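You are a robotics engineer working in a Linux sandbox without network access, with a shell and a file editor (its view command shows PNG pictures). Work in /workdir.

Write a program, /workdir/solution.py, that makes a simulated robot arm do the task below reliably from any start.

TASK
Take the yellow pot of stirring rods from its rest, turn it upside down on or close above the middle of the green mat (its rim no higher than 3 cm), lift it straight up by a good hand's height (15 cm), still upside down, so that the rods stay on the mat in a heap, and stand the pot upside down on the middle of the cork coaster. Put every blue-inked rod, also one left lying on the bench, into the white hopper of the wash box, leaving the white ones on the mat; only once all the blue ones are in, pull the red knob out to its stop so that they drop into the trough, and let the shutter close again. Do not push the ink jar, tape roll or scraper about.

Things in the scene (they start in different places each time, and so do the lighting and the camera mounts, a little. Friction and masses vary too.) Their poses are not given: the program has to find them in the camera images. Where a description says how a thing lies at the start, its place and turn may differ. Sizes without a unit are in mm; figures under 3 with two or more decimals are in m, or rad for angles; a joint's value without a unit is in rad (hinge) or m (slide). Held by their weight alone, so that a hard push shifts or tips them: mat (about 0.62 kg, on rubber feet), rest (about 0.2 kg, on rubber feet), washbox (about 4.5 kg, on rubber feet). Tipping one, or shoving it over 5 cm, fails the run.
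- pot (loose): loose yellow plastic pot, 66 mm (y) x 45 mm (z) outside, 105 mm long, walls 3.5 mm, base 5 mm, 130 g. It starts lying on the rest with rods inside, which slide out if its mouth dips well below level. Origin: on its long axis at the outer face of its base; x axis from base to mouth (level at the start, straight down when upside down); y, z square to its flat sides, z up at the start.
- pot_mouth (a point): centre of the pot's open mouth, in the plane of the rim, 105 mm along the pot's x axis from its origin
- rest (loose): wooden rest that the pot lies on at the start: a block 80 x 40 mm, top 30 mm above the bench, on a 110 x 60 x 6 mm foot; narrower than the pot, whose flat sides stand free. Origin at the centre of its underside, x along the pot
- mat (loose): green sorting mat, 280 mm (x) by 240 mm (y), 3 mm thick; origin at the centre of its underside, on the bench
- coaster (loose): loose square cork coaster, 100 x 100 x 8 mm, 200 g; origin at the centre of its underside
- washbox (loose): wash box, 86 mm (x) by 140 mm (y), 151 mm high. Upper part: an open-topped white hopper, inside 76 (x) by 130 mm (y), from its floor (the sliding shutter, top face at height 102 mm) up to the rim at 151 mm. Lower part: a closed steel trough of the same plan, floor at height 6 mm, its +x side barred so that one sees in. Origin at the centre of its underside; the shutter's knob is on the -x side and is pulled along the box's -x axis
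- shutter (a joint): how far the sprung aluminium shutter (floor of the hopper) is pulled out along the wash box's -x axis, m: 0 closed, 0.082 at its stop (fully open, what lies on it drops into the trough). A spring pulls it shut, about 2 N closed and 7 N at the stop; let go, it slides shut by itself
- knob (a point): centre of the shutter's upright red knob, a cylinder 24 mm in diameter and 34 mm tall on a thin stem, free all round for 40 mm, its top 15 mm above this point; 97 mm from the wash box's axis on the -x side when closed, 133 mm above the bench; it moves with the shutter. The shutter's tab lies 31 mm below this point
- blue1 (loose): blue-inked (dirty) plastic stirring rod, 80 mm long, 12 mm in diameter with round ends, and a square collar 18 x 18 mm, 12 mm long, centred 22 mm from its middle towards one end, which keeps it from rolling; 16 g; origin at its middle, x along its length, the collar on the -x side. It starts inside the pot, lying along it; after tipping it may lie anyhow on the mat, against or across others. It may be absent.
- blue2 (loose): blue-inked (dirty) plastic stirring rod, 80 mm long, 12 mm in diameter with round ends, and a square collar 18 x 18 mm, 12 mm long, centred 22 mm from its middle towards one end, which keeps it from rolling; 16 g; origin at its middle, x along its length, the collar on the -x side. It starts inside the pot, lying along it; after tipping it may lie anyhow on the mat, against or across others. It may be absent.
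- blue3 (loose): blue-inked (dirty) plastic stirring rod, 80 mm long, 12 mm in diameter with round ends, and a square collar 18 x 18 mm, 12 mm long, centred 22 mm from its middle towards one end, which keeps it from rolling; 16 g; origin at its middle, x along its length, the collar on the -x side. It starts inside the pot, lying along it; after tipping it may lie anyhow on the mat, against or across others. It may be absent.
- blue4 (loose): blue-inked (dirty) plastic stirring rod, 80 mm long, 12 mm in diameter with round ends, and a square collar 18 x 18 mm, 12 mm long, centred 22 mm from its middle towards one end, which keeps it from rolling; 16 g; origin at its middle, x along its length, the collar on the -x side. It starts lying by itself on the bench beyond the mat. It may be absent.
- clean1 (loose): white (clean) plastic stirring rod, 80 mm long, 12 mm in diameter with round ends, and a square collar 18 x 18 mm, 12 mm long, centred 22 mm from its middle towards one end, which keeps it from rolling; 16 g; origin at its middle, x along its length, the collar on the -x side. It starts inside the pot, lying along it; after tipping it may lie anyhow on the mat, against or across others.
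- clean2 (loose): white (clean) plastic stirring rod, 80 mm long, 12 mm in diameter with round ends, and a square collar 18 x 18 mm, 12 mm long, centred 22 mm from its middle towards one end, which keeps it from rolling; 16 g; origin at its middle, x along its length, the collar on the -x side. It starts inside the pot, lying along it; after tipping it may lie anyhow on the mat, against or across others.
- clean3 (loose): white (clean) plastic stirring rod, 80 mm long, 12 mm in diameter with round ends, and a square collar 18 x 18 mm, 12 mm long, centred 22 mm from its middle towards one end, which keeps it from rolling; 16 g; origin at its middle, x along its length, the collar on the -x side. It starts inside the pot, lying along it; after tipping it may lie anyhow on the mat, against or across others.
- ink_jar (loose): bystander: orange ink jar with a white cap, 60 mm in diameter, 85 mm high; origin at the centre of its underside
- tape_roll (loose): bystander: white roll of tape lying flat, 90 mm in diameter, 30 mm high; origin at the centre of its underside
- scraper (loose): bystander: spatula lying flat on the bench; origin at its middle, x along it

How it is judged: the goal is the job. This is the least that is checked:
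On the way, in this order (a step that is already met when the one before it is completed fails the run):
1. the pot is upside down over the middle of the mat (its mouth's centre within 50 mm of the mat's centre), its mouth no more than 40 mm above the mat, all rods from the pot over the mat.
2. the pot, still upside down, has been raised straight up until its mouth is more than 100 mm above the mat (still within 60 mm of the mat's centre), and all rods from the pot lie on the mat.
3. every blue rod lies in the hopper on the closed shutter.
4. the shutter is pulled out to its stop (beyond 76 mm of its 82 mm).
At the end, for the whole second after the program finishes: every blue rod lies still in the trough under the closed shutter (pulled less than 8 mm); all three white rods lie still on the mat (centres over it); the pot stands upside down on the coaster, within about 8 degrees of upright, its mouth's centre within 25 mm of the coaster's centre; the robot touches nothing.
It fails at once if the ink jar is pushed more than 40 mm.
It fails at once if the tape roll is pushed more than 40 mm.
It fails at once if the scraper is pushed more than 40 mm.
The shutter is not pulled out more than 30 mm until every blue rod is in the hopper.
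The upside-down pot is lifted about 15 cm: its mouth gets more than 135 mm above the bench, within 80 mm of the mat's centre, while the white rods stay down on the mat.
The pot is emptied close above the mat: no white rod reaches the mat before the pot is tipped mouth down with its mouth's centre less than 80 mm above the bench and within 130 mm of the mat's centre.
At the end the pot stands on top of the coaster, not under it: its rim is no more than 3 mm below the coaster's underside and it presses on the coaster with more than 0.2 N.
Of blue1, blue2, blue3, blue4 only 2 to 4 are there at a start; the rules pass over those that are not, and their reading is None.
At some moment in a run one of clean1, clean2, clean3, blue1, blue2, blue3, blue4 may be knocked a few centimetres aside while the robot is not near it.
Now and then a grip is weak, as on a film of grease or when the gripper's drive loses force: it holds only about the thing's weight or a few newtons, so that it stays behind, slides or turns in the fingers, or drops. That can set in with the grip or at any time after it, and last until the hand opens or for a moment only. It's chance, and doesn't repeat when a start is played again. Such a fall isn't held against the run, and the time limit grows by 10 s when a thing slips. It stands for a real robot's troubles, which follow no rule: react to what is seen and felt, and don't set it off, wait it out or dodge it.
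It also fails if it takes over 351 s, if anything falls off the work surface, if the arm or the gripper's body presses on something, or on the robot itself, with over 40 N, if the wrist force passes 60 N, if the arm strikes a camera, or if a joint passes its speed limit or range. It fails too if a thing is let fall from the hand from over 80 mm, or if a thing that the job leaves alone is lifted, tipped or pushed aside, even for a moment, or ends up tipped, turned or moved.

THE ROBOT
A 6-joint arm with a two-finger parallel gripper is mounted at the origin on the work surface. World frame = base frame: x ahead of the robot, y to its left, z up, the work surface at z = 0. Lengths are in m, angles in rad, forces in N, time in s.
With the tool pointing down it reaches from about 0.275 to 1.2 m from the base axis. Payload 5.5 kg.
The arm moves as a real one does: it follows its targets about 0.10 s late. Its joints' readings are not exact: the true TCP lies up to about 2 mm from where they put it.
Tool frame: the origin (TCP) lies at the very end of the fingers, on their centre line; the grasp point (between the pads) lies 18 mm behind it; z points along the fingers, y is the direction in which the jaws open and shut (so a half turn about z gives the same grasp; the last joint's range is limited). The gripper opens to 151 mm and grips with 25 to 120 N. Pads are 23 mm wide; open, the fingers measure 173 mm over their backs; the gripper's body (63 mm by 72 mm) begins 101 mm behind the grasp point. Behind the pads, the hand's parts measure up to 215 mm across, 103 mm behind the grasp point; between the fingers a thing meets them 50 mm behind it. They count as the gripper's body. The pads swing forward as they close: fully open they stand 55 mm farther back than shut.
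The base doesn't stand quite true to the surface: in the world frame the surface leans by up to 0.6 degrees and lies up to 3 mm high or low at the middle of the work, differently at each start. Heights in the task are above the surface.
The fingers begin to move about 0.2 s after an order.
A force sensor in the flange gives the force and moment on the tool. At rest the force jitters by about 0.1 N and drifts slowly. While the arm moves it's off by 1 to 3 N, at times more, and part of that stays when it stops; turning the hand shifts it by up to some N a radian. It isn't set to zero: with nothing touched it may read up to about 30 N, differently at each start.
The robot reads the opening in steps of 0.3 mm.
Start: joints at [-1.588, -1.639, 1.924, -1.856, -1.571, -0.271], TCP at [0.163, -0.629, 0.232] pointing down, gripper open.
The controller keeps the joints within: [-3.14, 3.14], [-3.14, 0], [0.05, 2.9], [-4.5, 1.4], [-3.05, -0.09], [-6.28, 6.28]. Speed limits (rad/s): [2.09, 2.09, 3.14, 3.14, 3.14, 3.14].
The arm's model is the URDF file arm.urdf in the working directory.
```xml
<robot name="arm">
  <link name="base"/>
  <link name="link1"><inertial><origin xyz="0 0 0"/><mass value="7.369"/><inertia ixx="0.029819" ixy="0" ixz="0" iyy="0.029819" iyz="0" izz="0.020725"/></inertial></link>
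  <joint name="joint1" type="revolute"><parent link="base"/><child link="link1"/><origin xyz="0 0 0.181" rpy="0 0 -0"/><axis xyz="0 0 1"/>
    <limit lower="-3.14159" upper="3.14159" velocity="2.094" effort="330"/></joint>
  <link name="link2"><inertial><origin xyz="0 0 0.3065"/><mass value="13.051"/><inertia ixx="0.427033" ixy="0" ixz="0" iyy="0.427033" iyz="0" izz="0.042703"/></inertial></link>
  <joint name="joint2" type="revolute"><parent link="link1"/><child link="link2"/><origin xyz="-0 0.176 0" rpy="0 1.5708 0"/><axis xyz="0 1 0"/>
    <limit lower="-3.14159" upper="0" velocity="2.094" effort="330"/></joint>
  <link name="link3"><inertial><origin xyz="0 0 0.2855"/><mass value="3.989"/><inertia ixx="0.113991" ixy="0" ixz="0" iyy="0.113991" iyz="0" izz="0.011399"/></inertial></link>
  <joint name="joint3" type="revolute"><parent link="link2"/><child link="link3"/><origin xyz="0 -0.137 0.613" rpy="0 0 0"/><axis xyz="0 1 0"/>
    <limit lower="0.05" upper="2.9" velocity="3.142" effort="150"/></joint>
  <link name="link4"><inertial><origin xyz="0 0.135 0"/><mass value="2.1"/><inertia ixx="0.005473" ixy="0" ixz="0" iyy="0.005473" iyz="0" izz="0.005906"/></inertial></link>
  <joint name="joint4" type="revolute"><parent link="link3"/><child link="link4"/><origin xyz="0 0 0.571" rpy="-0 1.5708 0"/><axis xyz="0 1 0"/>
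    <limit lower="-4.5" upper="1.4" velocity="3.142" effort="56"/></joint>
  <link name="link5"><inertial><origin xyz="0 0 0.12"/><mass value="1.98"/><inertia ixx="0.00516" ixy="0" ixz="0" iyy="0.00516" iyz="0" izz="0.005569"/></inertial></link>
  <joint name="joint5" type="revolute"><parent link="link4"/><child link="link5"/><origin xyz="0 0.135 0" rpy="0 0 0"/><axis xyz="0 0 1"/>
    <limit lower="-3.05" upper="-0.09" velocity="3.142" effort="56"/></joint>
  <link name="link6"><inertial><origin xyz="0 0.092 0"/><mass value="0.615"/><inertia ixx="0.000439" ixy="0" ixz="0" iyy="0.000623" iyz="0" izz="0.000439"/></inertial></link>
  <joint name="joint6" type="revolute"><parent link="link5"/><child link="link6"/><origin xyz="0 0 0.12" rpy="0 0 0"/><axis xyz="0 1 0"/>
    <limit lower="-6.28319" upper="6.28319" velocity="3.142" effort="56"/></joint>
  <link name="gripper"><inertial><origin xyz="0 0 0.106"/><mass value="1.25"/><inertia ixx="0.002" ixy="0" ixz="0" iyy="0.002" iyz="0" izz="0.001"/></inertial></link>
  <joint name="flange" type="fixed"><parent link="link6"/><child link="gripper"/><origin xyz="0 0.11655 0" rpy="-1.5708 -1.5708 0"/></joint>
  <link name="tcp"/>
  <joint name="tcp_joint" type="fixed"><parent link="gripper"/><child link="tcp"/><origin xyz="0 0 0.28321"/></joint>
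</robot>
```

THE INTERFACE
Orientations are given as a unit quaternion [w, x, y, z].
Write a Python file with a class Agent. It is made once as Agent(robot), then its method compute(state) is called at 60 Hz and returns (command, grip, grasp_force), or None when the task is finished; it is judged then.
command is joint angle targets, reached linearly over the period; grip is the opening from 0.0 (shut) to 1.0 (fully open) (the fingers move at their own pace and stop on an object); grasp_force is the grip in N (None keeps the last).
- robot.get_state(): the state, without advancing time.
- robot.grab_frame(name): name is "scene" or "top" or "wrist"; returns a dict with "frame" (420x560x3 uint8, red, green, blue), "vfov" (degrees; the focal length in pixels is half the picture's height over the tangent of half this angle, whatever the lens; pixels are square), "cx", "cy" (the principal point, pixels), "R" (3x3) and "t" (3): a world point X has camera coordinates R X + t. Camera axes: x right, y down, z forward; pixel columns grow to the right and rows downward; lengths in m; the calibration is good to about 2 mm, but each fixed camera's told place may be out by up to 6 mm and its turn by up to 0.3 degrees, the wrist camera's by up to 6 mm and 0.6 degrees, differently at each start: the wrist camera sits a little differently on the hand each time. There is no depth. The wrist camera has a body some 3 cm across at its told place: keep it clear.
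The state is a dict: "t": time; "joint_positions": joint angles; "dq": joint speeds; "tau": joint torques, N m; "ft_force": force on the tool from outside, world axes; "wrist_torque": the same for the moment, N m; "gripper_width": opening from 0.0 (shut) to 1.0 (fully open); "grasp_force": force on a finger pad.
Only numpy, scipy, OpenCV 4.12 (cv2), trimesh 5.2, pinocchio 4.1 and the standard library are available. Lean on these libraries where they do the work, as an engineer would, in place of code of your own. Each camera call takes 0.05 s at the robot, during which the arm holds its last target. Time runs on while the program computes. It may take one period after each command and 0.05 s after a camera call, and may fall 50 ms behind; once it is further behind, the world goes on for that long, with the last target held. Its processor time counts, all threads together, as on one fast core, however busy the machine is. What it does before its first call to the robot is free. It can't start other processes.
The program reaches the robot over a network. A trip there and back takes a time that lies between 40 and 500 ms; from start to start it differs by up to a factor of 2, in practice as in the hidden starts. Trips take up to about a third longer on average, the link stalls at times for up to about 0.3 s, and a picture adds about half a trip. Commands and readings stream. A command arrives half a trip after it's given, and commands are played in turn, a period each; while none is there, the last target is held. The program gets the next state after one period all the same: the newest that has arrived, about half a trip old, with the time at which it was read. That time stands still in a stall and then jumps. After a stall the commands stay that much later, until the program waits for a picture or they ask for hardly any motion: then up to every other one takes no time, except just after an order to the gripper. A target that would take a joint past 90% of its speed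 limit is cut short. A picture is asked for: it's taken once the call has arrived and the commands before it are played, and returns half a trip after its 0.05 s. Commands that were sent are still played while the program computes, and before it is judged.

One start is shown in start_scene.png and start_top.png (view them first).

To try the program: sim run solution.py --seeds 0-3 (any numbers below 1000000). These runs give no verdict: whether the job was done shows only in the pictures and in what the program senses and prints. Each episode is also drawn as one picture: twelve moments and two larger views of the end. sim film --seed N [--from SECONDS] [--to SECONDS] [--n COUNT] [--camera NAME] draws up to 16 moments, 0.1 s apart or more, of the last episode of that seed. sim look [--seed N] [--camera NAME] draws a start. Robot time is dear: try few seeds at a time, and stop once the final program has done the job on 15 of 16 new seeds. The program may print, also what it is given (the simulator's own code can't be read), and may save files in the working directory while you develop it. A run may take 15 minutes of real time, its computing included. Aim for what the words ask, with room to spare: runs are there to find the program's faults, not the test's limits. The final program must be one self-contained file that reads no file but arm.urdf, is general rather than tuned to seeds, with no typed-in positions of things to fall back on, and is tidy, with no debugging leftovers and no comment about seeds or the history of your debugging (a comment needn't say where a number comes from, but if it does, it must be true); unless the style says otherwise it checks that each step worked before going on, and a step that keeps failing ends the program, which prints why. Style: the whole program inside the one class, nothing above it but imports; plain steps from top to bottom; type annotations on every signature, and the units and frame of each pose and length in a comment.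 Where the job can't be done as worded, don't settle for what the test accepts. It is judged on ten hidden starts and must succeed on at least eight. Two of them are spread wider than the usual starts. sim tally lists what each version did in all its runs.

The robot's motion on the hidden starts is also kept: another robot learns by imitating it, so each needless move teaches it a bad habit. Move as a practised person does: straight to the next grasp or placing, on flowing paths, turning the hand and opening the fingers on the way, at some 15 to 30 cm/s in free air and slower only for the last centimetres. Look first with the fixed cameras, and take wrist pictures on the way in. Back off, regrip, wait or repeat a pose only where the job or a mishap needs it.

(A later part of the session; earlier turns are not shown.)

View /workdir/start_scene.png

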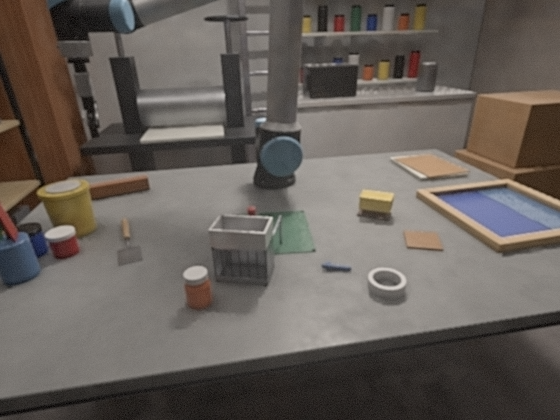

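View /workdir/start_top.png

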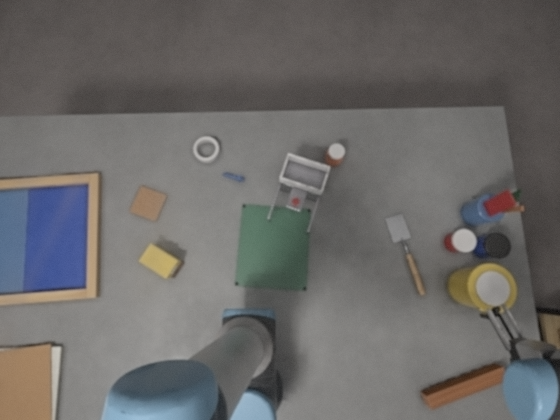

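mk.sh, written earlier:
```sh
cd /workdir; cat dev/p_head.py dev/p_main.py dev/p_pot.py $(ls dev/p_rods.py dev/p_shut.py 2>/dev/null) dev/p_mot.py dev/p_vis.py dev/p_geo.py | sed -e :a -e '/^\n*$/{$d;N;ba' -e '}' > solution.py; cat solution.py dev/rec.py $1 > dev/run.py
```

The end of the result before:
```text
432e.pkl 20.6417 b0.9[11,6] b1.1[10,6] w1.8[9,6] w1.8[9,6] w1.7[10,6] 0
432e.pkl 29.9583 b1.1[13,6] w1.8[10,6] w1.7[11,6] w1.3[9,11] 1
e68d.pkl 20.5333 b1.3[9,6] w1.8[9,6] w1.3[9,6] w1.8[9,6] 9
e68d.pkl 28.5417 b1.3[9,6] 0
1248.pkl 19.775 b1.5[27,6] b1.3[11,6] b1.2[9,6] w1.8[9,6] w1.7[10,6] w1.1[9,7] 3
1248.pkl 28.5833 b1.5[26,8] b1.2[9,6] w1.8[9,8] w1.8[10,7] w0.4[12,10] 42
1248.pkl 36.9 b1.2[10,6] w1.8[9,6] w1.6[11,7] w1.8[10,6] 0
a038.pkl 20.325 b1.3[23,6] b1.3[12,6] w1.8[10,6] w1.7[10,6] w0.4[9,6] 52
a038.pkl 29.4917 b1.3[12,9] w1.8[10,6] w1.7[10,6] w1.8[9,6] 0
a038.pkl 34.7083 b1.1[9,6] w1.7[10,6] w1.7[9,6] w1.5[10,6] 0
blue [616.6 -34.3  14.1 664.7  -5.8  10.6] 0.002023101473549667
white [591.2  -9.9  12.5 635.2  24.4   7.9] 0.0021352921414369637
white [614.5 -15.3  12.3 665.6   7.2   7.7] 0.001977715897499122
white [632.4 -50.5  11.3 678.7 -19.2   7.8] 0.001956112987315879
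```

```bash
cd /workdir; python - <<'E'
import sys; sys.path.insert(0,'dev')
from ed import *
S='p_rodsee.py';R='p_rods.py'
sub(S,'    def find_rods','    def blue_patches','''    def next_rod(self, views: Sequence[SimpleNamespace], colour: str, guesses: np.ndarray,
                 found: Sequence[SimpleNamespace]) -> SimpleNamespace | None:
        """The best rod among some guesses, if any is convincing; white on grey needs more proof."""
        if not len(guesses):
            return None
        middles = guesses.mean(1)
        doubts = 0.6 * (colour == "white") * (self.inside_mat(middles) < 0.008)
        scores = self.rod_match(views[-1], guesses) - doubts
        for _ in range(2):
            first = scores.argmax()
            if scores[first] < 0.2:
                break
            ends, score = self.best_rod(views, guesses[np.argsort(-scores)[:4]], self.floor_height(middles[first]),
                                        np.array([rod.ends for rod in found]))
            if score - doubts[first] > 0.45:
                return SimpleNamespace(colour=colour, ends=ends, floor=self.floor_height(ends).max(), score=score)
            scores[np.linalg.norm(middles - middles[first], axis=1) < 0.02] = 0
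        return None

    def find_rods(self, views: Sequence[SimpleNamespace], around: np.ndarray) -> list[SimpleNamespace]:
        """The rods near a place, from one or two wrist views between which they have not moved."""
        solids = [self.apply(self.places["box"], self.corners(part)) for part in self.WASH_BOX]
        solids += [self.apply(self.places[name], np.vstack([self.circle(radius, 0), self.circle(radius, height)]))
                   for name, radius, height in self.BYSTANDERS]
        found, colours = [], [self.rod_colours(view) for view in views]
        spent = [self.silhouette(view, solids) for view in views]  # pixels that are accounted for
        for colour, most in (("blue", 4), ("white", 3)):
            for view, evidence, mask in zip(views, colours, spent):
                view.layers = np.dstack([view.rgb, evidence[colour] * (1 - mask)])
            for _ in range(most):
                rod = self.next_rod(views, colour, self.rod_guesses(views[-1], around), found)
                if rod is None:
                    break
                found.append(rod)
                centres, radii = self.rod_balls(rod.ends)
                for view, mask in zip(views, spent):
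                    self.paint(view, mask, centres, radii + 0.001)
                    view.layers[mask > 0, 3] = 0
        rest = cv2.erode(np.uint8(views[-1].layers[..., 3] > 0.5), np.ones((5, 5)))[::4, ::4]
        self.clutter = self.unproject(views[-1], 4 * np.argwhere(rest)[:, ::-1], 0.012)
        self.clutter = self.clutter[self.inside_mat(self.clutter) > 0.005]
        return found

''')
sub(S,"    def rod_guesses","    def rod_points",'''    def rod_guesses(self, view: SimpleNamespace, around: np.ndarray) -> np.ndarray:
        """Rough rods that lie flat near a place: the stripes in the view's layer of evidence."""
        evidence, responses = np.ascontiguousarray(view.layers[..., 3]), []
        if cv2.erode(evidence, np.ones((3, 3))).clip(0).sum() < 60:
            return np.zeros((0, 2, 3))
        frames = [self.placement(around + 0.012 * self.UP, [0, 0, yaw]) for yaw in np.radians(np.arange(0, 180, 7.5))]
        cells = np.float32([[0, 0], [120, 0], [0, 120], [120, 120]])  # of a plan, 2.5 mm to a cell
        for frame in frames:
            pixels = self.project(view, self.apply(frame, np.c_[cells - 60, [0] * 4] * 0.0025))
            plan = cv2.warpPerspective(evidence, cv2.getPerspectiveTransform(np.float32(pixels), cells), (121, 121))
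            responses.append(1.5 * cv2.blur(plan, (31, 3)) - 0.8 * cv2.blur(np.maximum(plan, 0), (31, 9)))
        responses = np.array(responses)
        highest = np.array([cv2.dilate(response, np.ones((3, 7))) for response in responses])
        highest[1:-1] = np.maximum(highest[1:-1], np.maximum(highest[2:], highest[:-2]))
        peaks = (responses == highest) & (responses > 0.15)
        guesses = [self.apply(frames[turn], np.array([column - 60, row - 60, 0]) * 0.0025)
                   + way * np.outer(self.ROD_ENDS, frames[turn][:3, 0])
                   for turn, row, column in np.argwhere(peaks)[np.argsort(-responses[peaks])[:60]]
                   for way in (1, -1)]
        return np.reshape(guesses, (-1, 2, 3))

''')
sub(R,"        for along, width in ((-0.026, collar)","        return grasps",'''        for (along, width), beyond in product(((-0.028, collar), (0.024, 0.012)), (0.057, 0.068, 0.08)):
            place, entry = self.rod_points(rod.ends, np.array([along, np.sign(along) * beyond]))
            tip = max(place[2] - 0.006, lowest_tip(entry, along_rod, width / 2 + 0.014, 0.003))
            if lowest_tip(place, along_rod, 0.0, 0.0) <= tip < place[2] - 0.0028:
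                add(8.0 + 20 * along + 40 * beyond, place, along_rod, tip, width, 0.006, 0.003, entry)
''')
E
sh dev/mk.sh; time python dev/t4.py 0 100 data/r_* ; python dev/t4.py 0 100 data/old/*17b7*; python dev/t6.py; mv data/r_* data/old;  sim run dev/run.py --seeds 8-11
```

```text
432e.pkl 20.6417 b0.9[14,14] b1.1[11,6] w1.8[9,6] w1.8[9,6] w1.7[10,6] 0
432e.pkl 29.9583 b1.1[10,6] w1.8[10,6] w1.7[10,6] w1.3[9,11] 1
e68d.pkl 20.5333 b1.3[11,6] w1.8[9,6] w1.3[9,6] w1.8[10,6] 9
e68d.pkl 28.5417 b1.3[9,6] 0
1248.pkl 19.775 b1.5[28,8] b1.3[10,6] b1.2[9,6] w1.7[11,6] w1.8[9,6] w1.1[10,7] 3
1248.pkl 28.5833 b1.5[26,8] b1.2[9,6] w1.8[10,7] w1.8[10,7] 42
1248.pkl 36.9 b1.2[10,6] w1.8[10,6] w1.8[10,6] w1.6[10,7] 0
a038.pkl 20.325 b1.3[14,6] b1.3[23,6] w1.8[11,6] w1.7[11,6] w0.9[4,7] 0
a038.pkl 29.4917 b1.2[15,9] w1.8[10,6] w1.7[10,6] w1.8[10,6] 0
a038.pkl 34.7083 b1.1[9,6] w1.7[10,6] w1.7[9,6] w1.5[10,6] 0
17b7.pkl 21.2333 b1.5[25,20] b1.3[9,28] b1.1[9,25] w1.6[9,6] w1.2[9,6] w0.8[11,6] 8
17b7.pkl 29.1167 b1.3[9,20] b1.5[24,21] b1.1[9,25] w1.1[4,6] w1.3[9,6] w1.1[9,6] 1
17b7.pkl 37.2667 b1.5[23,20] b1.3[9,18] w1.4[14,4] w1.0[30,9] w1.1[9,6] 1
17b7.pkl 41.775 b1.5[26,20] b1.3[9,32] w1.2[9,8] w1.2[11,7] w0.9[9,35] 0
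17b7.pkl 46.8167 b1.3[9,21] b0.6[18,10] w1.7[9,6] w0.5[39,18] 12
17b7.pkl 51.3583 b1.4[32,21] b0.5[12,7] w1.2[10,6] w0.7[9,6] 2
17b7.pkl 59.35 b1.4[25,20] w1.6[11,6] w1.6[9,6] w0.9[9,6] 1
blue [614.7 -35.3  16.7 662.7  -6.9  11.5] 0.0020399957186175315
white [591.3  -9.8  12.4 635.4  24.5   8.3] 0.002134141216871771
white [614.3 -15.5  12.4 665.3   7.3   7.9] 0.0019801836528589834
white [632.7 -50.4  11.6 679.  -19.    7.8] 0.0019531526235325833
10.161105668278523 [ 0.6096 -0.0383  0.0105  0.5342  0.    ] [ 0.5753 -0.0586  0.021 ] 0.13705135573955074
10.641105668278524 [ 0.6096 -0.0383  0.0105  0.5342  0.    ] [ 0.565  -0.0647  0.0222] 0.13705135573955074
11.201105668278524 [ 0.6541 -0.012   0.0062  0.5342  0.    ] [0.6918 0.0103 0.0083] 0.12819174887777282
11.681105668278523 [ 0.6541 -0.012   0.0062  0.5342  0.    ] [0.7021 0.0164 0.0071] 0.12819174887777282
seed 8: ran (44.78 s, 0.52 s of it while the program computed)
  peaks (forces smoothed over 0.04 s; joint_speed as a share of its limit): {'wrist_N': 15.06, 'joint_speed': 0.55}
  printed:
    data/r_1799220655_6516.pkl
    9.9 inhand 20.2 [ 44.6  -0.2 -37.3] yaw 29.0 bench [-0.31 -0.04] -0.9 6
    15.0 inhand 19.6 [ 44.5  -0.1 -36. ] yaw 29.0 bench [-0.28 -0.11] -0.7 7
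    16.6 creep hit, left [-0.   0.  -7.4  0.   0. ]
    20.6 rods 2 b1.2[11,25] b1.2[10,6] w1.8[11,7] w1.8[11,6] w1.2[10,6] clutter 0
    20.6 pick blue cost 2.0 along -11 open 34 tip 1.7 margin 4.0 slide False
    22.8   width 16.0
    25.1 box shift [ 6.3 -0.9  0.1] -0.3
    29.6 rods 2 b1.2[9,6] w1.7[10,6] w1.8[11,6] w1.7[11,6] clutter 0
    29.6 pick blue cost 6.0 along -41 open 24 tip 2.3 margin 1.5 slide False
    32.8   width 8.6
    40.5 creep hit, left [-6.6  1.  -0.  -0.   0. ]
    43.2 box shift [-0.7  0.3  0.2] 0.1
    Done: the blue rods are in the trough and the pot stands on the coaster.
seed 9: ran (59.83 s, 0.76 s of it while the program computed)
  peaks (forces smoothed over 0.04 s; joint_speed as a share of its limit): {'wrist_N': 14.59, 'joint_speed': 0.57}
  printed:
    data/r_1799220655_0a38.pkl
    9.3 inhand 18.8 [ 46.3  -0.3 -34.5] yaw 26.0 bench [-0.3  -0.09] -0.8 4
    15.1 inhand 20.1 [ 45.9   0.1 -36.9] yaw 26.0 bench [-0.3  -0.09] -0.8 4
    16.9 creep hit, left [-0.   0.  -6.4  0.   0. ]
    21.2 rods 2 b1.4[30,16] b1.2[11,6] b1.2[9,6] b0.7[9,6] w1.6[9,6] w1.3[11,7] w1.0[36,14] clutter 2
    21.2 pick blue cost 1.6 along -2 open 24 tip 2.3 margin 4.0 slide False
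    23.6   width 9.4
    25.9 box shift [ 2.9 -2.8  0.3] 0.2
    30.2 rods 2 b1.4[28,15] b1.2[10,6] w1.3[9,6] w1.5[10,6] w0.9[5,13] clutter 1
    30.2 pick blue cost 1.9 along -2 open 24 tip 20.2 margin 4.0 slide False
    32.2   width 9.2
    38.3 rods 2 b1.2[10,6] w1.7[10,6] w1.4[10,6] clutter 110
    38.3 pick blue cost 3.5 along -41 open 24 tip 2.3 margin 4.0 slide False
    40.2   width 8.6
    46.0 rods 1 b1.0[10,6] clutter 0
    46.0 pick blue cost 1.5 along -2 open 24 tip 2.3 margin 4.0 slide False
    47.6   width 9.2
    55.4 creep hit, left [-6.7  1.6 -0.   0.   0. ]
    58.1 box shift [0.3 0.3 0.8] 0.1
    Done: the blue rods are in the trough and the pot stands on the coaster.
seed 10: ran (62.58 s, 0.84 s of it while the program computed)
  peaks (forces smoothed over 0.04 s; joint_speed as a share of its limit): {'wrist_N': 17.7, 'joint_speed': 0.77}
  printed:
    data/r_1799220655_dfc3.pkl
    9.6 inhand 19.8 [ 45.6   0.1 -36.6] yaw 41.0 bench [-0.54  0.43] 3.5 5
    11.7 creep hit, left [  8.9   7.9   1.    0.  -14.6]
    15.9 inhand 20.1 [ 45.5   0.1 -36.8] yaw 41.0 bench [-0.54  0.43] 3.5 5
    17.7 creep hit, left [-0.  -0.  -6.7  0.   0. ]
    21.9 rods 2 b1.5[10,7] b1.5[10,8] b1.3[10,6] w1.8[10,7] w1.8[9,6] w1.8[10,6] clutter 0
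    21.9 pick blue cost 3.5 along -41 open 24 tip 2.3 margin 4.0 slide False
    24.1   width 8.6
    26.5 box shift [ 5.2 -1.2 -0.2] -1.0
    31.2 rods 2 b1.4[11,6] b1.3[10,6] w1.8[9,5] w1.7[11,6] w1.7[9,6] clutter 143
    31.2 pick blue cost 4.6 along -41 open 31 tip 2.3 margin 4.0 slide False
    33.5   width 13.5
    40.2 rods 2 b1.3[9,8] w1.8[10,6] w1.8[10,6] w1.8[10,6] clutter 0
    40.2 pick blue cost 5.0 along -41 open 16 tip 2.3 margin 2.0 slide False
    43.4   width 8.6
    44.4 s: the blue rod is not held; looking for it.
    46.8 rods 2 b1.3[9,6] w1.8[9,6] w1.8[10,6] w1.8[10,6] clutter 0
    46.8 pick blue cost 9.0 along -41 open 19 tip 2.3 margin 1.5 slide False
    50.1   width 8.6
    52.8   rod hangs lower 13
    58.2 creep hit, left [-6.   1.6  0.   0.   0. ]
    61.0 box shift [-0.5 -0.2  0.5] -0.0
    Done: the blue rods are in the trough and the pot stands on the coaster.
seed 11: ran (59.33 s, 0.64 s of it while the program computed)
  peaks (forces smoothed over 0.04 s; joint_speed as a share of its limit): {'wrist_N': 18.14, 'joint_speed': 0.62}
  printed:
    data/r_1799220655_59eb.pkl
    9.0 inhand 19.4 [ 45.9  -0.2 -33.9] yaw 12.0 bench [-0.1  -0.15] -3.5 6
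    14.7 inhand 18.8 [ 46.   -0.2 -32.9] yaw 12.0 bench [-0.1  -0.15] -3.5 6
    16.3 creep hit, left [ 0.  -0.  -7.6 -0.   0. ]
    20.8 rods 2 b1.5[10,12] b1.4[13,32] b1.2[10,6] w1.7[11,6] w1.6[13,8] w0.9[9,6] clutter 0
    20.8 pick blue cost 2.9 along -23 open 29 tip 1.7 margin 3.5 slide False
    23.1   width 16.3
    25.4 box shift [ 2.6 -2.   0. ] 0.6
    29.7 rods 2 b1.2[11,8] b1.2[19,6] w1.7[10,6] w1.7[11,6] w1.5[12,6] clutter 0
    29.7 pick blue cost 3.4 along -31 open 34 tip 12.7 margin 4.0 slide False
    32.0   width 15.0
    38.7 rods 2 b1.2[9,6] w1.8[11,6] w1.7[11,6] w1.7[10,6] clutter 0
    38.7 pick blue cost 9.7 along -28 open 24 tip 2.8 margin 3.0 slide True
    41.6   width 16.3
    48.9 rods 1  clutter 0
    55.1 creep hit, left [-7.3  1.2 -0.   0.   0. ]
    57.8 box shift [-0.6  0.3 -0.1] -0.0
    Done: the blue rods are in the trough and the pot stands on the coaster.
seed 8 drawn, picture: /workdir/pics/film_20_8.png
seed 9 drawn, picture: /workdir/pics/film_20_9.png
seed 10 drawn, picture: /workdir/pics/film_20_10.png
seed 11 drawn, picture: /workdir/pics/film_20_11.png
4 run

real	0m5.180s
user	0m5.350s
sys	0m0.293s
```

```bash
cd /workdir && sh dev/mk.sh; wc -l solution.py; cat dev/p_head.py dev/p_main.py dev/p_pot.py
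```

View /workdir/pics/film_20_11.png

```text
1457 solution.py
from collections.abc import Callable, Generator, Sequence
from itertools import product
from types import SimpleNamespace
from typing import Any

import cv2
import numpy as np
import pinocchio as pin
from scipy.optimize import least_squares
from scipy.spatial.distance import cdist


class Agent:
    """Empties the pot on the mat, stands it on the coaster and sends the blue rods to the trough.

    Lengths are in m, angles in rad, forces in N, times in s, and places in the world frame,
    unless a comment says otherwise.
    A hand pose is [x, y, z, yaw, lean]: the TCP, the level direction square to the jaws that
    points away from the wrist camera, and how far the fingers lean from straight down towards it.
    A placement is a 4x4 matrix from a thing's own frame to the world frame.
    A view is a picture with its camera's placement and lens.
    """

    Step = Generator[None, None, Any]  # yields once per control period
    Legs = list[tuple[np.ndarray, float]]  # hand poses, each with the speed (m/s) towards it

    FAST = 0.28  # m/s in free air
    TURN_SPEED = 1.5  # rad/s of the hand
    MOST_TRIES, MOST_ROD_VISITS = 4, 20
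    RATE = 60  # commands per s
    JOINT_SPEED = np.array([1.6, 1.6, 2.3, 2.3, 2.3, 2.3])  # rad/s, about 3/4 of the limits
    JOINT_LOW = np.array([-3.0, -3.0, 0.3, -4.3, -2.85, -6.0])  # rad, inside the joints' ranges
    JOINT_HIGH = np.array([3.0, -0.15, 2.72, 1.2, -0.29, 6.0])
    UP = np.array([0.0, 0.0, 1.0])

    FULL_OPENING = 0.151  # m between the pads
    LINK = 0.0795  # m, the links on which the fingers swing
    PAD_CENTRE = 0.018  # m from the fingertips back to the grasp point
    # Outline edges of one fully open finger as the wrist camera sees it: m, tool frame.
    FINGER_EDGES = np.array([
        [[-9.6, 76.0, -55.0], [8.6, 76.0, -55.0]],
        [[11.2, 80.5, -55.0], [11.2, 84.2, -55.0]],
        [[10.0, 86.8, -59.0], [10.0, 86.8, -82.0]],
        [[12.0, 14.5, -116.6], [12.0, 51.3, -104.45]],
        [[8.8, 8.4, -122.0], [11.5, 8.4, -122.0]],
        [[15.0, 0.0, -131.9], [15.0, 6.0, -131.9]],
    ]) / 1000

    # Balls that fill the gripper's body and the wrist camera: x, y, z, radius in m, tool frame.
    HAND_BALLS = np.array([[0, 0, -0.15, 0.038], [0, 0, -0.19, 0.046], [0, 0, -0.23, 0.046],
                           [0, 0, -0.28, 0.05], [0, 0, -0.33, 0.055], [0.08, 0, -0.223, 0.028]])

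    # Hue and its tolerance, degrees.
    YELLOW, GREEN, CORK, BLUE = (52, 14), (146, 30), (28, 9), (222, 18)
    RED, ORANGE = (0, 9), (18, 8)

    # Boxes as [lowest corner, highest corner]: m, each in its thing's own frame.
    POT = np.array([[0.0, -0.033, -0.0225], [0.105, 0.033, 0.0225]])
    MAT = np.array([[-0.14, -0.12, 0.003], [0.14, 0.12, 0.003]])
    COASTER = np.array([[-0.05, -0.05, 0.0], [0.05, 0.05, 0.008]])
    REST = np.array([[-0.055, -0.03, 0.0], [0.055, 0.03, 0.03]])
    HOPPER = np.array([[-0.043, -0.07, 0.0], [0.043, 0.07, 0.151]])
    WASH_BOX = (HOPPER,
                np.array([[-0.118, -0.032, 0.095], [-0.043, 0.032, 0.104]]),  # the shutter's tab
                np.array([[-0.109, -0.012, 0.104], [-0.085, 0.012, 0.148]]),  # the knob
                np.array([[-0.168, 0.06, 0.092], [-0.043, 0.072, 0.106]]),  # two rails
                np.array([[-0.168, -0.072, 0.092], [-0.043, -0.06, 0.106]]),
                np.array([[-0.168, 0.06, 0.0], [-0.15, 0.072, 0.1]]),  # their legs
                np.array([[-0.168, -0.072, 0.0], [-0.15, -0.06, 0.1]]))
    BYSTANDERS = (("jar", 0.03, 0.085), ("tape", 0.045, 0.03))  # name, radius and height in m
    KNOB = np.array([-0.097, 0.0, 0.133])  # m, wash box frame, shutter closed
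    SHUTTER_TOP, SHUTTER_TRAVEL = 0.102, 0.082  # m
    MAT_DOT = np.array([0.1335, 0.1144, 0.003])  # m, mat frame: the black dot in one corner
    ROD_ENDS = np.array([-0.022, 0.034])  # m along a rod: its collar, the centre of its far end
    ROD_AT_REST = np.array([0.009, 0.006])  # m, how high those two lie over a flat floor
    ROD_OPENING = 0.03  # m, on the way to a rod
    POT_LEAN = np.radians(20)  # of the fingers towards the mouth when they take the lying pot
    ARM_ZONE = 0.27  # m round the base axis, where the hand cannot work
    FLAT = (0.01, 0.01, 1e-4, 1e-4, 1e-4, 0.1)  # m and rad: the doubt about a thing standing flat
    RIM_HEIGHT = 0.026  # m above the mat while the pot is turned over
    HEAP_HEIGHT = 0.039  # m, a little more than two collars on top of each other

    class Failure(Exception):
        """A step has failed for good."""

    class Slip(Exception):
        """The thing in the hand has been lost."""

    def __init__(self, robot: Any) -> None:
        cv2.setNumThreads(1)
        self.robot = robot
        self.model = pin.buildModelFromUrdf("arm.urdf")
        self.data = self.model.createData()
        self.tcp = self.model.getFrameId("tcp")
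        self.state: dict[str, Any] = {}
        self.joints, self.pose = np.zeros(6), np.zeros(5)  # the last command, and its hand pose
        self.grip, self.force = self.FULL_OPENING, 25.0  # ordered opening (m) and grip (N)
        self.held_width: float | None = None  # m, opening on the thing being carried
        self.load = np.zeros((0, 3))  # m, tool frame: points of the thing being carried
        self.bench = np.zeros(3)  # the bench is the plane z = a x + b y + c
        self.camera_error = {name: np.eye(4) for name in ("top", "scene", "wrist")}
        self.error_by_fingers = np.eye(4)  # the wrist camera's error, as the fingers show it
        self.mount = np.eye(4)  # the wrist camera's told placement in the tool frame
        self.sightings: list[SimpleNamespace] = []  # of the mat's dots by the wrist camera
        self.overview = SimpleNamespace()  # the top camera's first view
        self.places: dict[str, np.ndarray] = {}  # placements of things, by name
        self.pot_box = self.POT  # the pot's box, with y along the jaws
        self.pot_in_hand = np.eye(4)  # the pot's frame in the tool frame
        self.emptied = False  # the pot has been turned over and lifted off the rods
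        self.rod_sites: list[SimpleNamespace] = []  # where rods are yet to be looked at
        self.empty_sites: list[SimpleNamespace] = []  # where the hand has looked in vain
        self.clutter = np.zeros((0, 3))  # m, white spots on the mat that fit no rod
        self.failed_grasps: list[np.ndarray] = []  # hand poses
        self.rod_in_hand = np.zeros((2, 3))  # m, tool frame
        self.lost_at = np.zeros(3)  # m, where a thing that has slipped was last held
        self.way_out: Agent.Legs = []  # how the hand leaves what it has just let go
        self.in_hopper = 0  # how many rods have been put there
        self.steps = self.job()

    def compute(self, state: dict[str, Any]) -> tuple[np.ndarray, float, float] | None:
        """Advance the job by one control period."""
        self.state = state
        try:
            next(self.steps)
        except StopIteration:
            return None
        except self.Failure as failure:
            print(f"Stopped at {state['t']:.1f} s: {failure}.")
            return None
        return self.joints, self.grip / self.FULL_OPENING, self.force

    def require(self, condition: Any, why: str) -> None:
        """End the program, saying why, unless the condition holds."""
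        if not condition:
            raise self.Failure(why)

    def job(self) -> Step:
        """The whole task, step by step."""
        self.survey()
        yield from self.measure_mat()
        yield from self.empty_pot_and_put_it_down()
        yield from self.put_blue_rods_in_hopper()
        yield from self.work_shutter()
        print("Done: the blue rods are in the trough and the pot stands on the coaster.")

    # ------------------------------------------------------------------ where things are

    def survey(self) -> None:
        """Calibrate the wrist camera and find everything roughly, before moving."""
        self.joints = np.array(self.state["joint_positions"])
        tool = self.tool_at(self.joints)
        self.pose = np.r_[tool[:3, 3], self.yaw_of(-tool[:3, 0]), 0.0]
        self.calibrate_wrist_camera()
        self.overview = self.look("top")
        patch = self.best_patch(self.overview, self.GREEN, 0.13, 0.0, 2 * self.MAT[1, :2], "mat")
        self.places["mat"], _ = self.fit(
            self.overview, self.tint(self.overview, self.GREEN), self.corners(self.MAT),
            self.on_bench(*patch.place, patch.yaw), self.FLAT, 4)
        self.find_things(self.overview)

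    def find_things(self, view: SimpleNamespace) -> None:
        """Place the things round the mat from a view of the top camera."""
        patch = self.best_patch(view, self.CORK, 0.22, 0.008, 2 * self.COASTER[1, :2], "coaster")
        self.places["coaster"], _ = self.fit(
            view, self.tint(view, self.CORK), self.corners(self.COASTER),
            self.on_bench(*patch.place, patch.yaw), self.FLAT, 4)
        patch = self.best_patch(view, self.YELLOW, 0.2, 0.06, (0.125, 0.078), "pot")
        yaw = self.nearest_angle(patch.yaw, self.yaw_of(patch.place), np.pi)
        on_rest = self.placement([-self.POT[1, 0] / 2, 0, self.REST[1, 2] + self.POT[1, 2]])
        self.places["pot"], _ = self.fit(view, self.tint(view, self.YELLOW), self.corners(self.POT),
                                         self.on_bench(*patch.place, yaw) @ on_rest, self.FLAT, 6)
        self.places["rest"] = self.places["pot"] @ np.linalg.inv(on_rest)
        self.places["box"] = self.find_wash_box(view)
        self.find_bystanders(view)

    def whiteness(self, view: SimpleNamespace) -> np.ndarray:
        """An image that is high where the view is bright and colourless."""
        return np.log(view.rgb.min(2) + 20) - np.maximum(view.hsv[..., 1] - 0.15, 0)

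    def find_wash_box(self, view: SimpleNamespace) -> np.ndarray:
        """The wash box's placement: a red knob with the hopper's white rim beside it."""
        knobs = [patch.place for patch in self.patches(view, self.RED, 0.22, self.KNOB[2] + 0.01)
                 if 0.012 < patch.size[0] < 0.05]
        self.require(knobs, "the red knob is not to be seen")
        loop = np.array([[-1, -1], [1, -1], [1, 1], [-1, 1], [-1, -1]])
        rims = [np.linspace(loop[:-1] * half, loop[1:] * half, 12, False).reshape(-1, 2)
                for half in self.HOPPER[1, :2] - 0.0025 + np.array([[0], [0.009], [-0.009]])]
        rims = np.dstack([rims, np.full((3, 48), self.HOPPER[1, 2])])
        tries = [self.on_bench(*knob, yaw) @ self.placement([shift - self.KNOB[0], 0, 0])
                 for knob in knobs for yaw in np.radians(np.arange(0, 360, 2))
                 for shift in (-0.003, 0, 0.003)]
        pixels = self.project(view, np.array([self.apply(box, rims) for box in tries]))
        white = self.sample(self.whiteness(view), pixels)
        ridge = np.clip(2 * white[:, 0] - white[:, 1] - white[:, 2], -0.3, 0.5).mean(1)
        self.require(ridge.max() > 0.15, "the hopper is not to be seen")
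        return tries[ridge.argmax()]

    def find_bystanders(self, view: SimpleNamespace) -> None:
        """Place the tape roll, a white ring, and the ink jar, a white disc above an orange side."""
        def ring(image: np.ndarray, height: float, radius: float) -> np.ndarray:
            plan = self.sample(image, self.project(view, grid + height * self.UP))
            kernel = (np.abs(offsets - radius) < 0.004).astype(np.float32)
            return cv2.filter2D(plan, -1, kernel / kernel.sum())

        steps = np.arange(-100, 101) * 0.005
        grid = np.dstack(np.meshgrid(steps, steps, [0.0])) + self.places["mat"][:3, 3]
        offsets = np.hypot(*np.meshgrid(steps[88:113], steps[88:113]))
        white, orange = self.whiteness(view), self.tint(view, self.ORANGE)
        scores = {
            "tape": ring(white, 0.03, 0.038) - np.maximum(ring(white, 0.03, 0.02),
                                                          ring(white, 0.03, 0.054)),
            "jar": ring(white, 0.085, 0.018) - ring(white, 0.085, 0.037)
            + 3 * np.minimum(ring(orange, 0.02, 0.025), 0.06)}
        pixels = self.project(view, grid)
        in_view = np.all(np.abs(pixels - view.centre) < view.centre - 35, axis=-1)
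        for name, score in scores.items():
            score[~in_view | (np.hypot(grid[..., 0], grid[..., 1]) < self.ARM_ZONE)] = -np.inf
            self.places[name] = self.on_bench(*grid.reshape(-1, 3)[score.argmax(), :2])

    def measure_mat(self) -> Step:
        """On the way to the pot, measure the mat; that gives the bench and corrects the top view."""
        rough = self.places["mat"]
        yaw = self.nearest_angle(self.yaw_of(self.places["pot"][:3, 0]), self.pose[3])
        yaw = (2 * yaw + self.pose[3]) / 3
        pose = np.r_[rough[:3, 3] - 0.015 * self.heading(yaw) + 0.26 * self.UP, yaw, 0.0]
        yield from self.move([(pose, self.FAST)])
        view = yield from self.glance()
        mat, share = self.fit(view, self.tint(view, self.GREEN), self.corners(self.MAT), rough,
                              [0.01, 0.01, 0.002, 0.003, 0.003, 0.03], 20)
        self.require(share > 0.3, "the wrist camera does not see the mat")
        self.places["mat"] = mat
        self.sight_mat_dots(view)
        error = self.placement(self.overview.camera[:3, :3].T @ (self.places["mat"] - rough)[:3, 3])
        self.camera_error["top"], self.overview.camera = error, self.overview.camera @ error
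        self.find_things(self.overview)
        self.rod_sites = self.blue_patches(self.overview)

    def sight_mat_dots(self, view: SimpleNamespace) -> None:
        """Add the mat's corner dots in a wrist view to those seen before, and adjust to them all."""
        count = len(self.sightings)
        for dot in self.MAT_DOT * np.array([[1, 1, 1], [1, -1, 1], [-1, 1, 1], [-1, -1, 1]]):
            rim = self.project(view, self.apply(self.places["mat"], dot + self.circle(0.0055, 0)))
            low, high = np.int32(rim.min(0)) - 7, np.int32(rim.max(0)) + 9
            window = np.s_[low[1]:high[1], low[0]:high[0]]
            if low.min() < 0 or np.any(high > view.hidden.shape[::-1]) or view.hidden[window].any():
                continue
            value = view.hsv[window][..., 2]
            dark = np.uint8(value < (np.percentile(value, 4) + np.percentile(value, 50)) / 2)
            _, _, stats, centres = cv2.connectedComponentsWithStats(dark)
            for (_, _, width, height, area), centre in zip(stats[1:], centres[1:]):
                if (0.7 < area / cv2.contourArea(np.float32(rim)) < 1.5
                        and np.abs([width, height] - np.ptp(rim, axis=0)).max() < 3):
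                    self.sightings.append(SimpleNamespace(
                        told=view.told, focal=view.focal, centre=view.centre, dot=dot,
                        pixel=centre + low))
        if len(self.sightings) > count:
            self.adjust_mat_and_camera()
            view.camera = view.told @ self.camera_error["wrist"]
< truncated lines 260-264 >
...ft, mount_turn = (values * spread).reshape(4, 3)
            mount = pivot @ self.placement(mount_shift, mount_turn) @ np.linalg.inv(pivot)
            return level @ self.placement(mat_shift, mat_turn), self.error_by_fingers @ mount

        def costs(values: np.ndarray) -> np.ndarray:
            mat, error = unpacked(values)
            for seen in self.sightings:
                seen.camera = seen.told @ error
            off = np.ravel([self.project(seen, self.apply(mat, seen.dot)) - seen.pixel
                            for seen in self.sightings]) / 0.25
            return np.r_[off / (1 + off ** 2 / 4) ** 0.25, values]

        mat = self.places["mat"]
        level = self.placement(mat[:3, 3], [0, 0, self.yaw_of(mat[:3, 0])])
        pivot = self.placement([0, 0.02, 0.18])  # m, camera frame: between the open fingertips
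        spread = np.repeat([0.01, 0.007, 0.0004, 0.003], 3)  # m and rad, of the mat and the mount
        mat, self.camera_error["wrist"] = unpacked(
            least_squares(costs, np.zeros(12), method="lm", ftol=1e-3).x)
        slope = -mat[:2, 2] / mat[2, 2]
        self.places["mat"], self.bench = mat, np.r_[slope, mat[2, 3] - slope @ mat[:2, 3]]
        for name in ("coaster", "rest", "box", "jar", "tape"):
            self.places[name][2, 3] = self.bench_height(self.places[name][:3, 3])

    # ------------------------------------------------------------------ the pot

    def empty_pot_and_put_it_down(self) -> Step:
        """Take the pot, empty it on the mat and stand it on the coaster; retake it if it is lost."""
        for _ in range(self.MOST_TRIES):
            try:
                yield from self.take_pot()
                if not self.emptied:
                    yield from self.turn_pot_over()
                yield from self.stand_pot_on_coaster()
                return
            except self.Slip:
                print(f"{self.state['t']:.1f} s: the pot is not where it should be; looking for it.")
                yield from self.find_lost_pot()
        raise self.Failure("the pot keeps slipping")

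    def pot_grasp(self, back: float = 0.0) -> np.ndarray:
        """The hand pose that grips the pot's sides near its centre of mass, drawn `back` (m).

        A lying pot is taken from a little behind, so that the hand stays above the bench when the
        pot is upside down; one that already stands so is taken from above.
        """
        pot = self.places["pot"]
        yaw, dip = self.yaw_of(pot[:3, 1]) - np.pi / 2, np.arcsin(-pot[2, 0])
        point, lean = np.array([0.047, 0, self.pot_box[1, 2] - 0.0185]), self.POT_LEAN - dip
        if dip > 1.0:
            point, lean = np.array([0.025, 0, 0]), 0.0
        pads = np.array([0, 0, back - self.PAD_CENTRE - self.setback(2 * self.pot_box[1, 1])])
        return self.hand_pose(pads, self.apply(pot, point), self.nearest_angle(yaw, self.pose[3]), lean)

    def take_pot(self) -> Step:
        """Come in from behind the pot's base, measure it from near, and grip it."""
        for _ in range(2):
            yield from self.travel(self.shifted(self.pot_grasp(0.05), 0.06), 2 * self.pot_box[1, 1] + 0.032)
            view = yield from self.glance()
            self.lost_at = self.apply(self.places["pot"], self.pot_box.mean(0))
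            self.places["pot"], share = self.fit(
                view, self.tint(view, self.YELLOW), self.corners(self.pot_box), self.places["pot"],
                [0.008, 0.008, 0.002, 0.01, 0.01, 0.05], 24)
            if share < 0.5:
                raise self.Slip
            if self.base_shows(view, self.places["pot"]):
                break
            self.require(self.places["pot"][2, 0] > -0.8, "the pot stands with its mouth up")
            self.places["pot"] = self.places["pot"] @ self.placement(self.POT[1] * [1, 0, 0], [0, 0, np.pi])
        else:
            raise self.Failure("neither end of the pot looks like its base")
        yield from self.move([(self.pot_grasp(0.03), 0.2), (self.pot_grasp(), 0.1)])
        width = yield from self.close_fingers(32.0)
        if abs(width - 2 * self.pot_box[1, 1]) > 0.005 or self.state["grasp_force"] < 15:
            raise self.Slip
        self.held_width = width
        self.hold_pot(self.hand_placement(self.pose), self.places["pot"])

    def base_shows(self, view: SimpleNamespace, pot: np.ndarray) -> bool:
        """Whether the pot's end at its origin is closed: a pale label in an even yellow face."""
        grid = np.stack(np.meshgrid([0.0], *[np.linspace(-1, 1, 7)] * 2), -1)[:, 0]
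        label = self.project(view, self.apply(pot, grid * 0.006))
        face = self.project(view, self.apply(pot, (grid * (self.pot_box[1] - 0.005))[::6, ::6]))
        yellow, value = self.tint(view, self.YELLOW), view.hsv[..., 2]
        level = self.sample(yellow, face).min()
        return bool(level > 0.15 and self.sample(yellow, label).max() < 0.6 * level
                    and np.ptp(self.sample(value, label)) < 0.4 * self.sample(value, label).max())

    def hold_pot(self, tool: np.ndarray, pot: np.ndarray) -> None:
        """Note how the pot sits in the hand, given the placements of both."""
        self.pot_in_hand = np.linalg.inv(tool) @ pot
        self.load = self.apply(self.pot_in_hand, self.corners(self.pot_box))

    def level_lean(self) -> float:
        """The hand's lean at which the pot in it is level."""
        return float(np.arctan2(self.pot_in_hand[2, 0], -self.pot_in_hand[0, 0]))

    def pot_pose(self, point: np.ndarray, place: np.ndarray, yaw: float, dip: float) -> np.ndarray:
        """The hand pose that puts `point` (m, pot frame) at `place`, the mouth dipped by `dip`."""
        return self.hand_pose(self.apply(self.pot_in_hand, point), place, yaw, self.level_lean() - dip)

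    def measure_pot_in_hand(self) -> Step:
        """Find how the pot sits between the fingers now.

        If it has turned too far to be stood upside down, put it down and raise Slip.
        """
        view = yield from self.glance()
        self.sight_mat_dots(view)
        pads = self.placement([0, 0, -self.PAD_CENTRE - self.setback(self.held_width)])
        yellow, fits = self.tint(view, self.YELLOW), []
        for slid, turn in product((0.0, 0.012), (0.0, 0.25, -0.25, 0.5, -0.5, 0.8, -0.8)):
            guess = pads @ self.placement([0, 0, slid], [0, turn, 0]) @ np.linalg.inv(pads)
            fits.append(self.fit(view, yellow, self.corners(self.pot_box), view.tool @ guess @ self.pot_in_hand,
                                 [0.004, 0.003, 0.004, 0.01, 0.08, 0.01], 16))
            if fits[-1][1] > 0.8:
                break
        pot, share = fits[int(np.argmax([share for _, share in fits]))]
        if share > 0.55:
            self.hold_pot(view.tool, pot)
        if share <= 0.55 or self.level_lean() < self.POT_LEAN / 2:
            yield from self.set_pot_down()
            raise self.Slip

    def set_pot_down(self) -> Step:
        """Lower a pot that is badly held until it touches something."""
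        lowest = self.apply(self.hand_placement(self.pose), self.load)[:, 2].min()
        drop = lowest - self.floor_height(self.pose[:3])
        if drop > 0.05:
            yield from self.move([(self.shifted(self.pose, 0.05 - drop), 0.15)])
        yield from self.creep(self.shifted(self.pose, -min(drop, 0.05)), 2.0, self.UP, 3.0)
        self.lost_at = self.pose[:3]

    def find_lost_pot(self) -> Step:
        """Let go, rise, and find on which of its faces the pot has come to lie."""
        yield from self.open_fingers(max(self.opening(), 2 * self.pot_box[1, 1]) + 0.03)
        clear = self.shifted(self.pose, 0.04, 0.05)
        over = np.r_[self.lost_at[:2] + 0.03 * self.heading(self.pose[3])[:2], 0.24, self.pose[3], 0.0]
        yield from self.move([(clear, 0.15), (np.r_[clear[:2], 0.2, clear[3:]], self.FAST), (over, self.FAST)])
        view = yield from self.glance()
        patch = self.best_patch(view, self.YELLOW, 0.2, 0.045, (0.115, 0.075), "pot")
        yellow, fits = self.tint(view, self.YELLOW), []
        lying = [(box, 0.0, under + box[1, 2], turn) for box in (self.POT, self.POT[:, [0, 2, 1]])
                 for under in (0.002, self.REST[1, 2]) for turn in (0.0, 0.3, -0.3)]
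        standing = [(self.POT, np.pi / 2, 0.056, turn) for turn in np.arange(6) * np.pi / 6]
        for box, dip, height, turn in lying + standing:
            middle = self.unproject(view, self.project(view, self.on_bench(*patch.place)[None, :3, 3] + 0.045 * self.UP), height)[0]
            yaw = self.nearest_angle(patch.yaw + turn, self.pose[3], np.pi)
            guess = self.placement(middle, [0, 0, yaw]) @ self.placement([0, 0, 0], [0, dip, 0])
            pot, share = self.fit(view, yellow, self.corners(box) - box.mean(0), guess,
                                  [0.01, 0.01, 0.01, 0.05, 0.1, 0.1], 20)
            fits.append((pot @ self.placement(-box.mean(0)), box, share))
        self.places["pot"], self.pot_box, share = fits[int(np.argmax([fit[2] for fit in fits]))]
        self.require(share > 0.5, "the pot cannot be made out")

    def best_yaw(self, poses_at: Callable[[float], list[np.ndarray]],
                 cost_of: Callable[[float], float]) -> float:
        """The cheapest yaw at which the arm can take a series of poses with room to spare."""
        best, lowest = None, np.inf
        yaws = self.pose[3] + np.radians(np.arange(-150, 151, 10))
        for cost, yaw in sorted((cost_of(yaw), yaw) for yaw in yaws):
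            if cost >= lowest:
                break
            poses = poses_at(yaw)
            path = self.reach(poses)
            if path is not None:
                gap = min(self.clearance(pose, self.held_width, joints, ["pot"])
                          for pose, joints in zip(poses[::2], path[::2]))
                cost += 100 * max(0.025 - gap, 0)
                if gap > 0.005 and cost < lowest:
                    best, lowest = yaw, cost
        self.require(best is not None, "there is no room for the hand with the pot")
        return best

    def turning_cost(self, yaw: float) -> float:
        """Prefer little turning."""
        return abs(yaw - self.pose[3])

    def pouring_cost(self, yaw: float) -> float:
        """Prefer little turning, and much mat ahead of the mouth for the rods to slide on."""
        ahead = np.abs(self.heading(yaw) @ self.places["mat"][:3, :2]) + 1e-6
        return self.turning_cost(yaw) + 25 * max(0.15 - np.min(self.MAT[1, :2] / ahead), 0)

    def pouring_pose(self, yaw: float, dip: float) -> np.ndarray:
        """The hand pose with the pot's lower lip just above the mat and its mouth dipped by `dip`.

        The lip is short of the mat's middle, as the rods slide out ahead of it, and it draws back
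        a little from them as the upper lip comes down.
        """
        lip = np.array([self.pot_box[1, 0], 0.0, self.pot_box[0, 2]])
        short = np.interp(dip, np.radians([45, 75]), [0.035, 0.048])
        place = self.apply(self.places["mat"], (self.MAT[1, 2] + self.RIM_HEIGHT) * self.UP)
        return self.pot_pose(lip, place - short * self.heading(yaw), yaw, dip)

    def pouring_poses(self, yaw: float, last: float = np.pi / 2) -> list[np.ndarray]:
        """Hand poses that turn the pot from its present dip to the dip `last`."""
        first = np.clip(self.level_lean() - self.pose[4], 0, last)
        return [self.pouring_pose(yaw, dip) for dip in np.linspace(first, last, 13)]

    def turn_pot_over(self) -> Step:
        """Carry the pot level to the mat, turn it over low down, and lift it straight up.

        The upper lip may meet rods that lie two deep, so its last centimetre is felt. If it does,
        the rim nudges the top ones off sideways and comes down again.
        """
        yaw = self.best_yaw(self.pouring_poses, self.pouring_cost)
        lifted, over = self.shifted(self.pose, 0.03), self.shifted(self.pouring_poses(yaw)[0], 0.025)
        yield from self.move([(lifted, 0.15), *self.route(lifted, over, self.held_width, ignore=["pot", "rest"])])
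        yield from self.measure_pot_in_hand()
        clear = np.arccos((self.HEAP_HEIGHT - self.RIM_HEIGHT) / (2 * self.pot_box[1, 2]))
        yield from self.move([(pose, 0.15) for pose in self.pouring_poses(yaw, clear)], 0.3)
        down = self.pouring_pose(yaw, np.pi / 2)
        touched = yield from self.creep(down, 1.0, self.UP, 5.0)
        for aside in (0.018, -0.018):
            if touched:
                pot = self.hand_placement(self.pose) @ self.pot_in_hand
                upper_lip = self.apply(pot, self.pot_box[1] * [1, 0, 1])
                spare = upper_lip[2] - self.floor_height(upper_lip) - self.RIM_HEIGHT
                beside = down + np.r_[aside * self.heading(yaw + np.pi / 2), 0, 0]
                yield from self.move([(self.shifted(beside, min(spare, 0.011)), 0.06)], 0.25)
                touched = yield from self.creep(beside, 0.8, self.UP, 5.0)
        yield from self.move([(self.shifted(self.pose, 0.15), 0.2)])
        self.rod_sites.insert(0, self.site(self.places["mat"][:3, 3] + 0.035 * self.heading(yaw), yaw, True))
        self.emptied = True

    def coaster_poses(self, yaw: float) -> list[np.ndarray]:
        """Hand poses with the pot upside down 4 cm above the coaster, just above it, and on it."""
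        middle = self.apply(self.places["coaster"], self.COASTER[1] * self.UP)
        down = self.pot_pose(self.pot_box[1] * [1, 0, 0], middle, yaw, np.pi / 2)
        return [self.shifted(down, 0.04), self.shifted(down, 0.003), down]

    def stand_pot_on_coaster(self) -> Step:
        """Lower the upside-down pot on the coaster until it is felt, let go, and see that it stands."""
        yaw = self.best_yaw(self.coaster_poses, self.turning_cost)
        over = self.coaster_poses(yaw)[0]
        start = np.r_[self.pose[:2], max(self.pose[2], over[2]), self.pose[3:]]
        yield from self.move([(start, 0.2), *self.route(start, over, self.held_width, ignore=["pot"])])
        yield from self.measure_pot_in_hand()
        _, near, down = self.coaster_poses(yaw)
        yield from self.move([(self.shifted(down, 0.015), 0.12), (near, 0.06)], 0.3)
        yield from self.creep(self.shifted(down, -0.007), 1.5, self.UP, 2.0)
        self.places["pot"] = self.hand_placement(self.pose) @ self.pot_in_hand
        self.lost_at = self.places["pot"][:3, 3]
        yield from self.open_fingers(self.held_width + 0.03)
        yield from self.move([(self.shifted(self.pose, 0.045, 0.06), 0.2)])
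        view = yield from self.glance()
        pot, share = self.fit(view, self.tint(view, self.YELLOW), self.corners(self.pot_box),
                              self.places["pot"], [0.002, 0.005, 0.005, 0.03, 0.03, 0.03], 16)
        mouth = self.apply(pot, self.pot_box[1] * [1, 0, 0]) - self.places["coaster"][:3, 3]
        if share < 0.5 or pot[2, 0] > -0.99 or np.hypot(*mouth[:2]) > 0.018:
            raise self.Slip
        self.places["pot"] = pot
```

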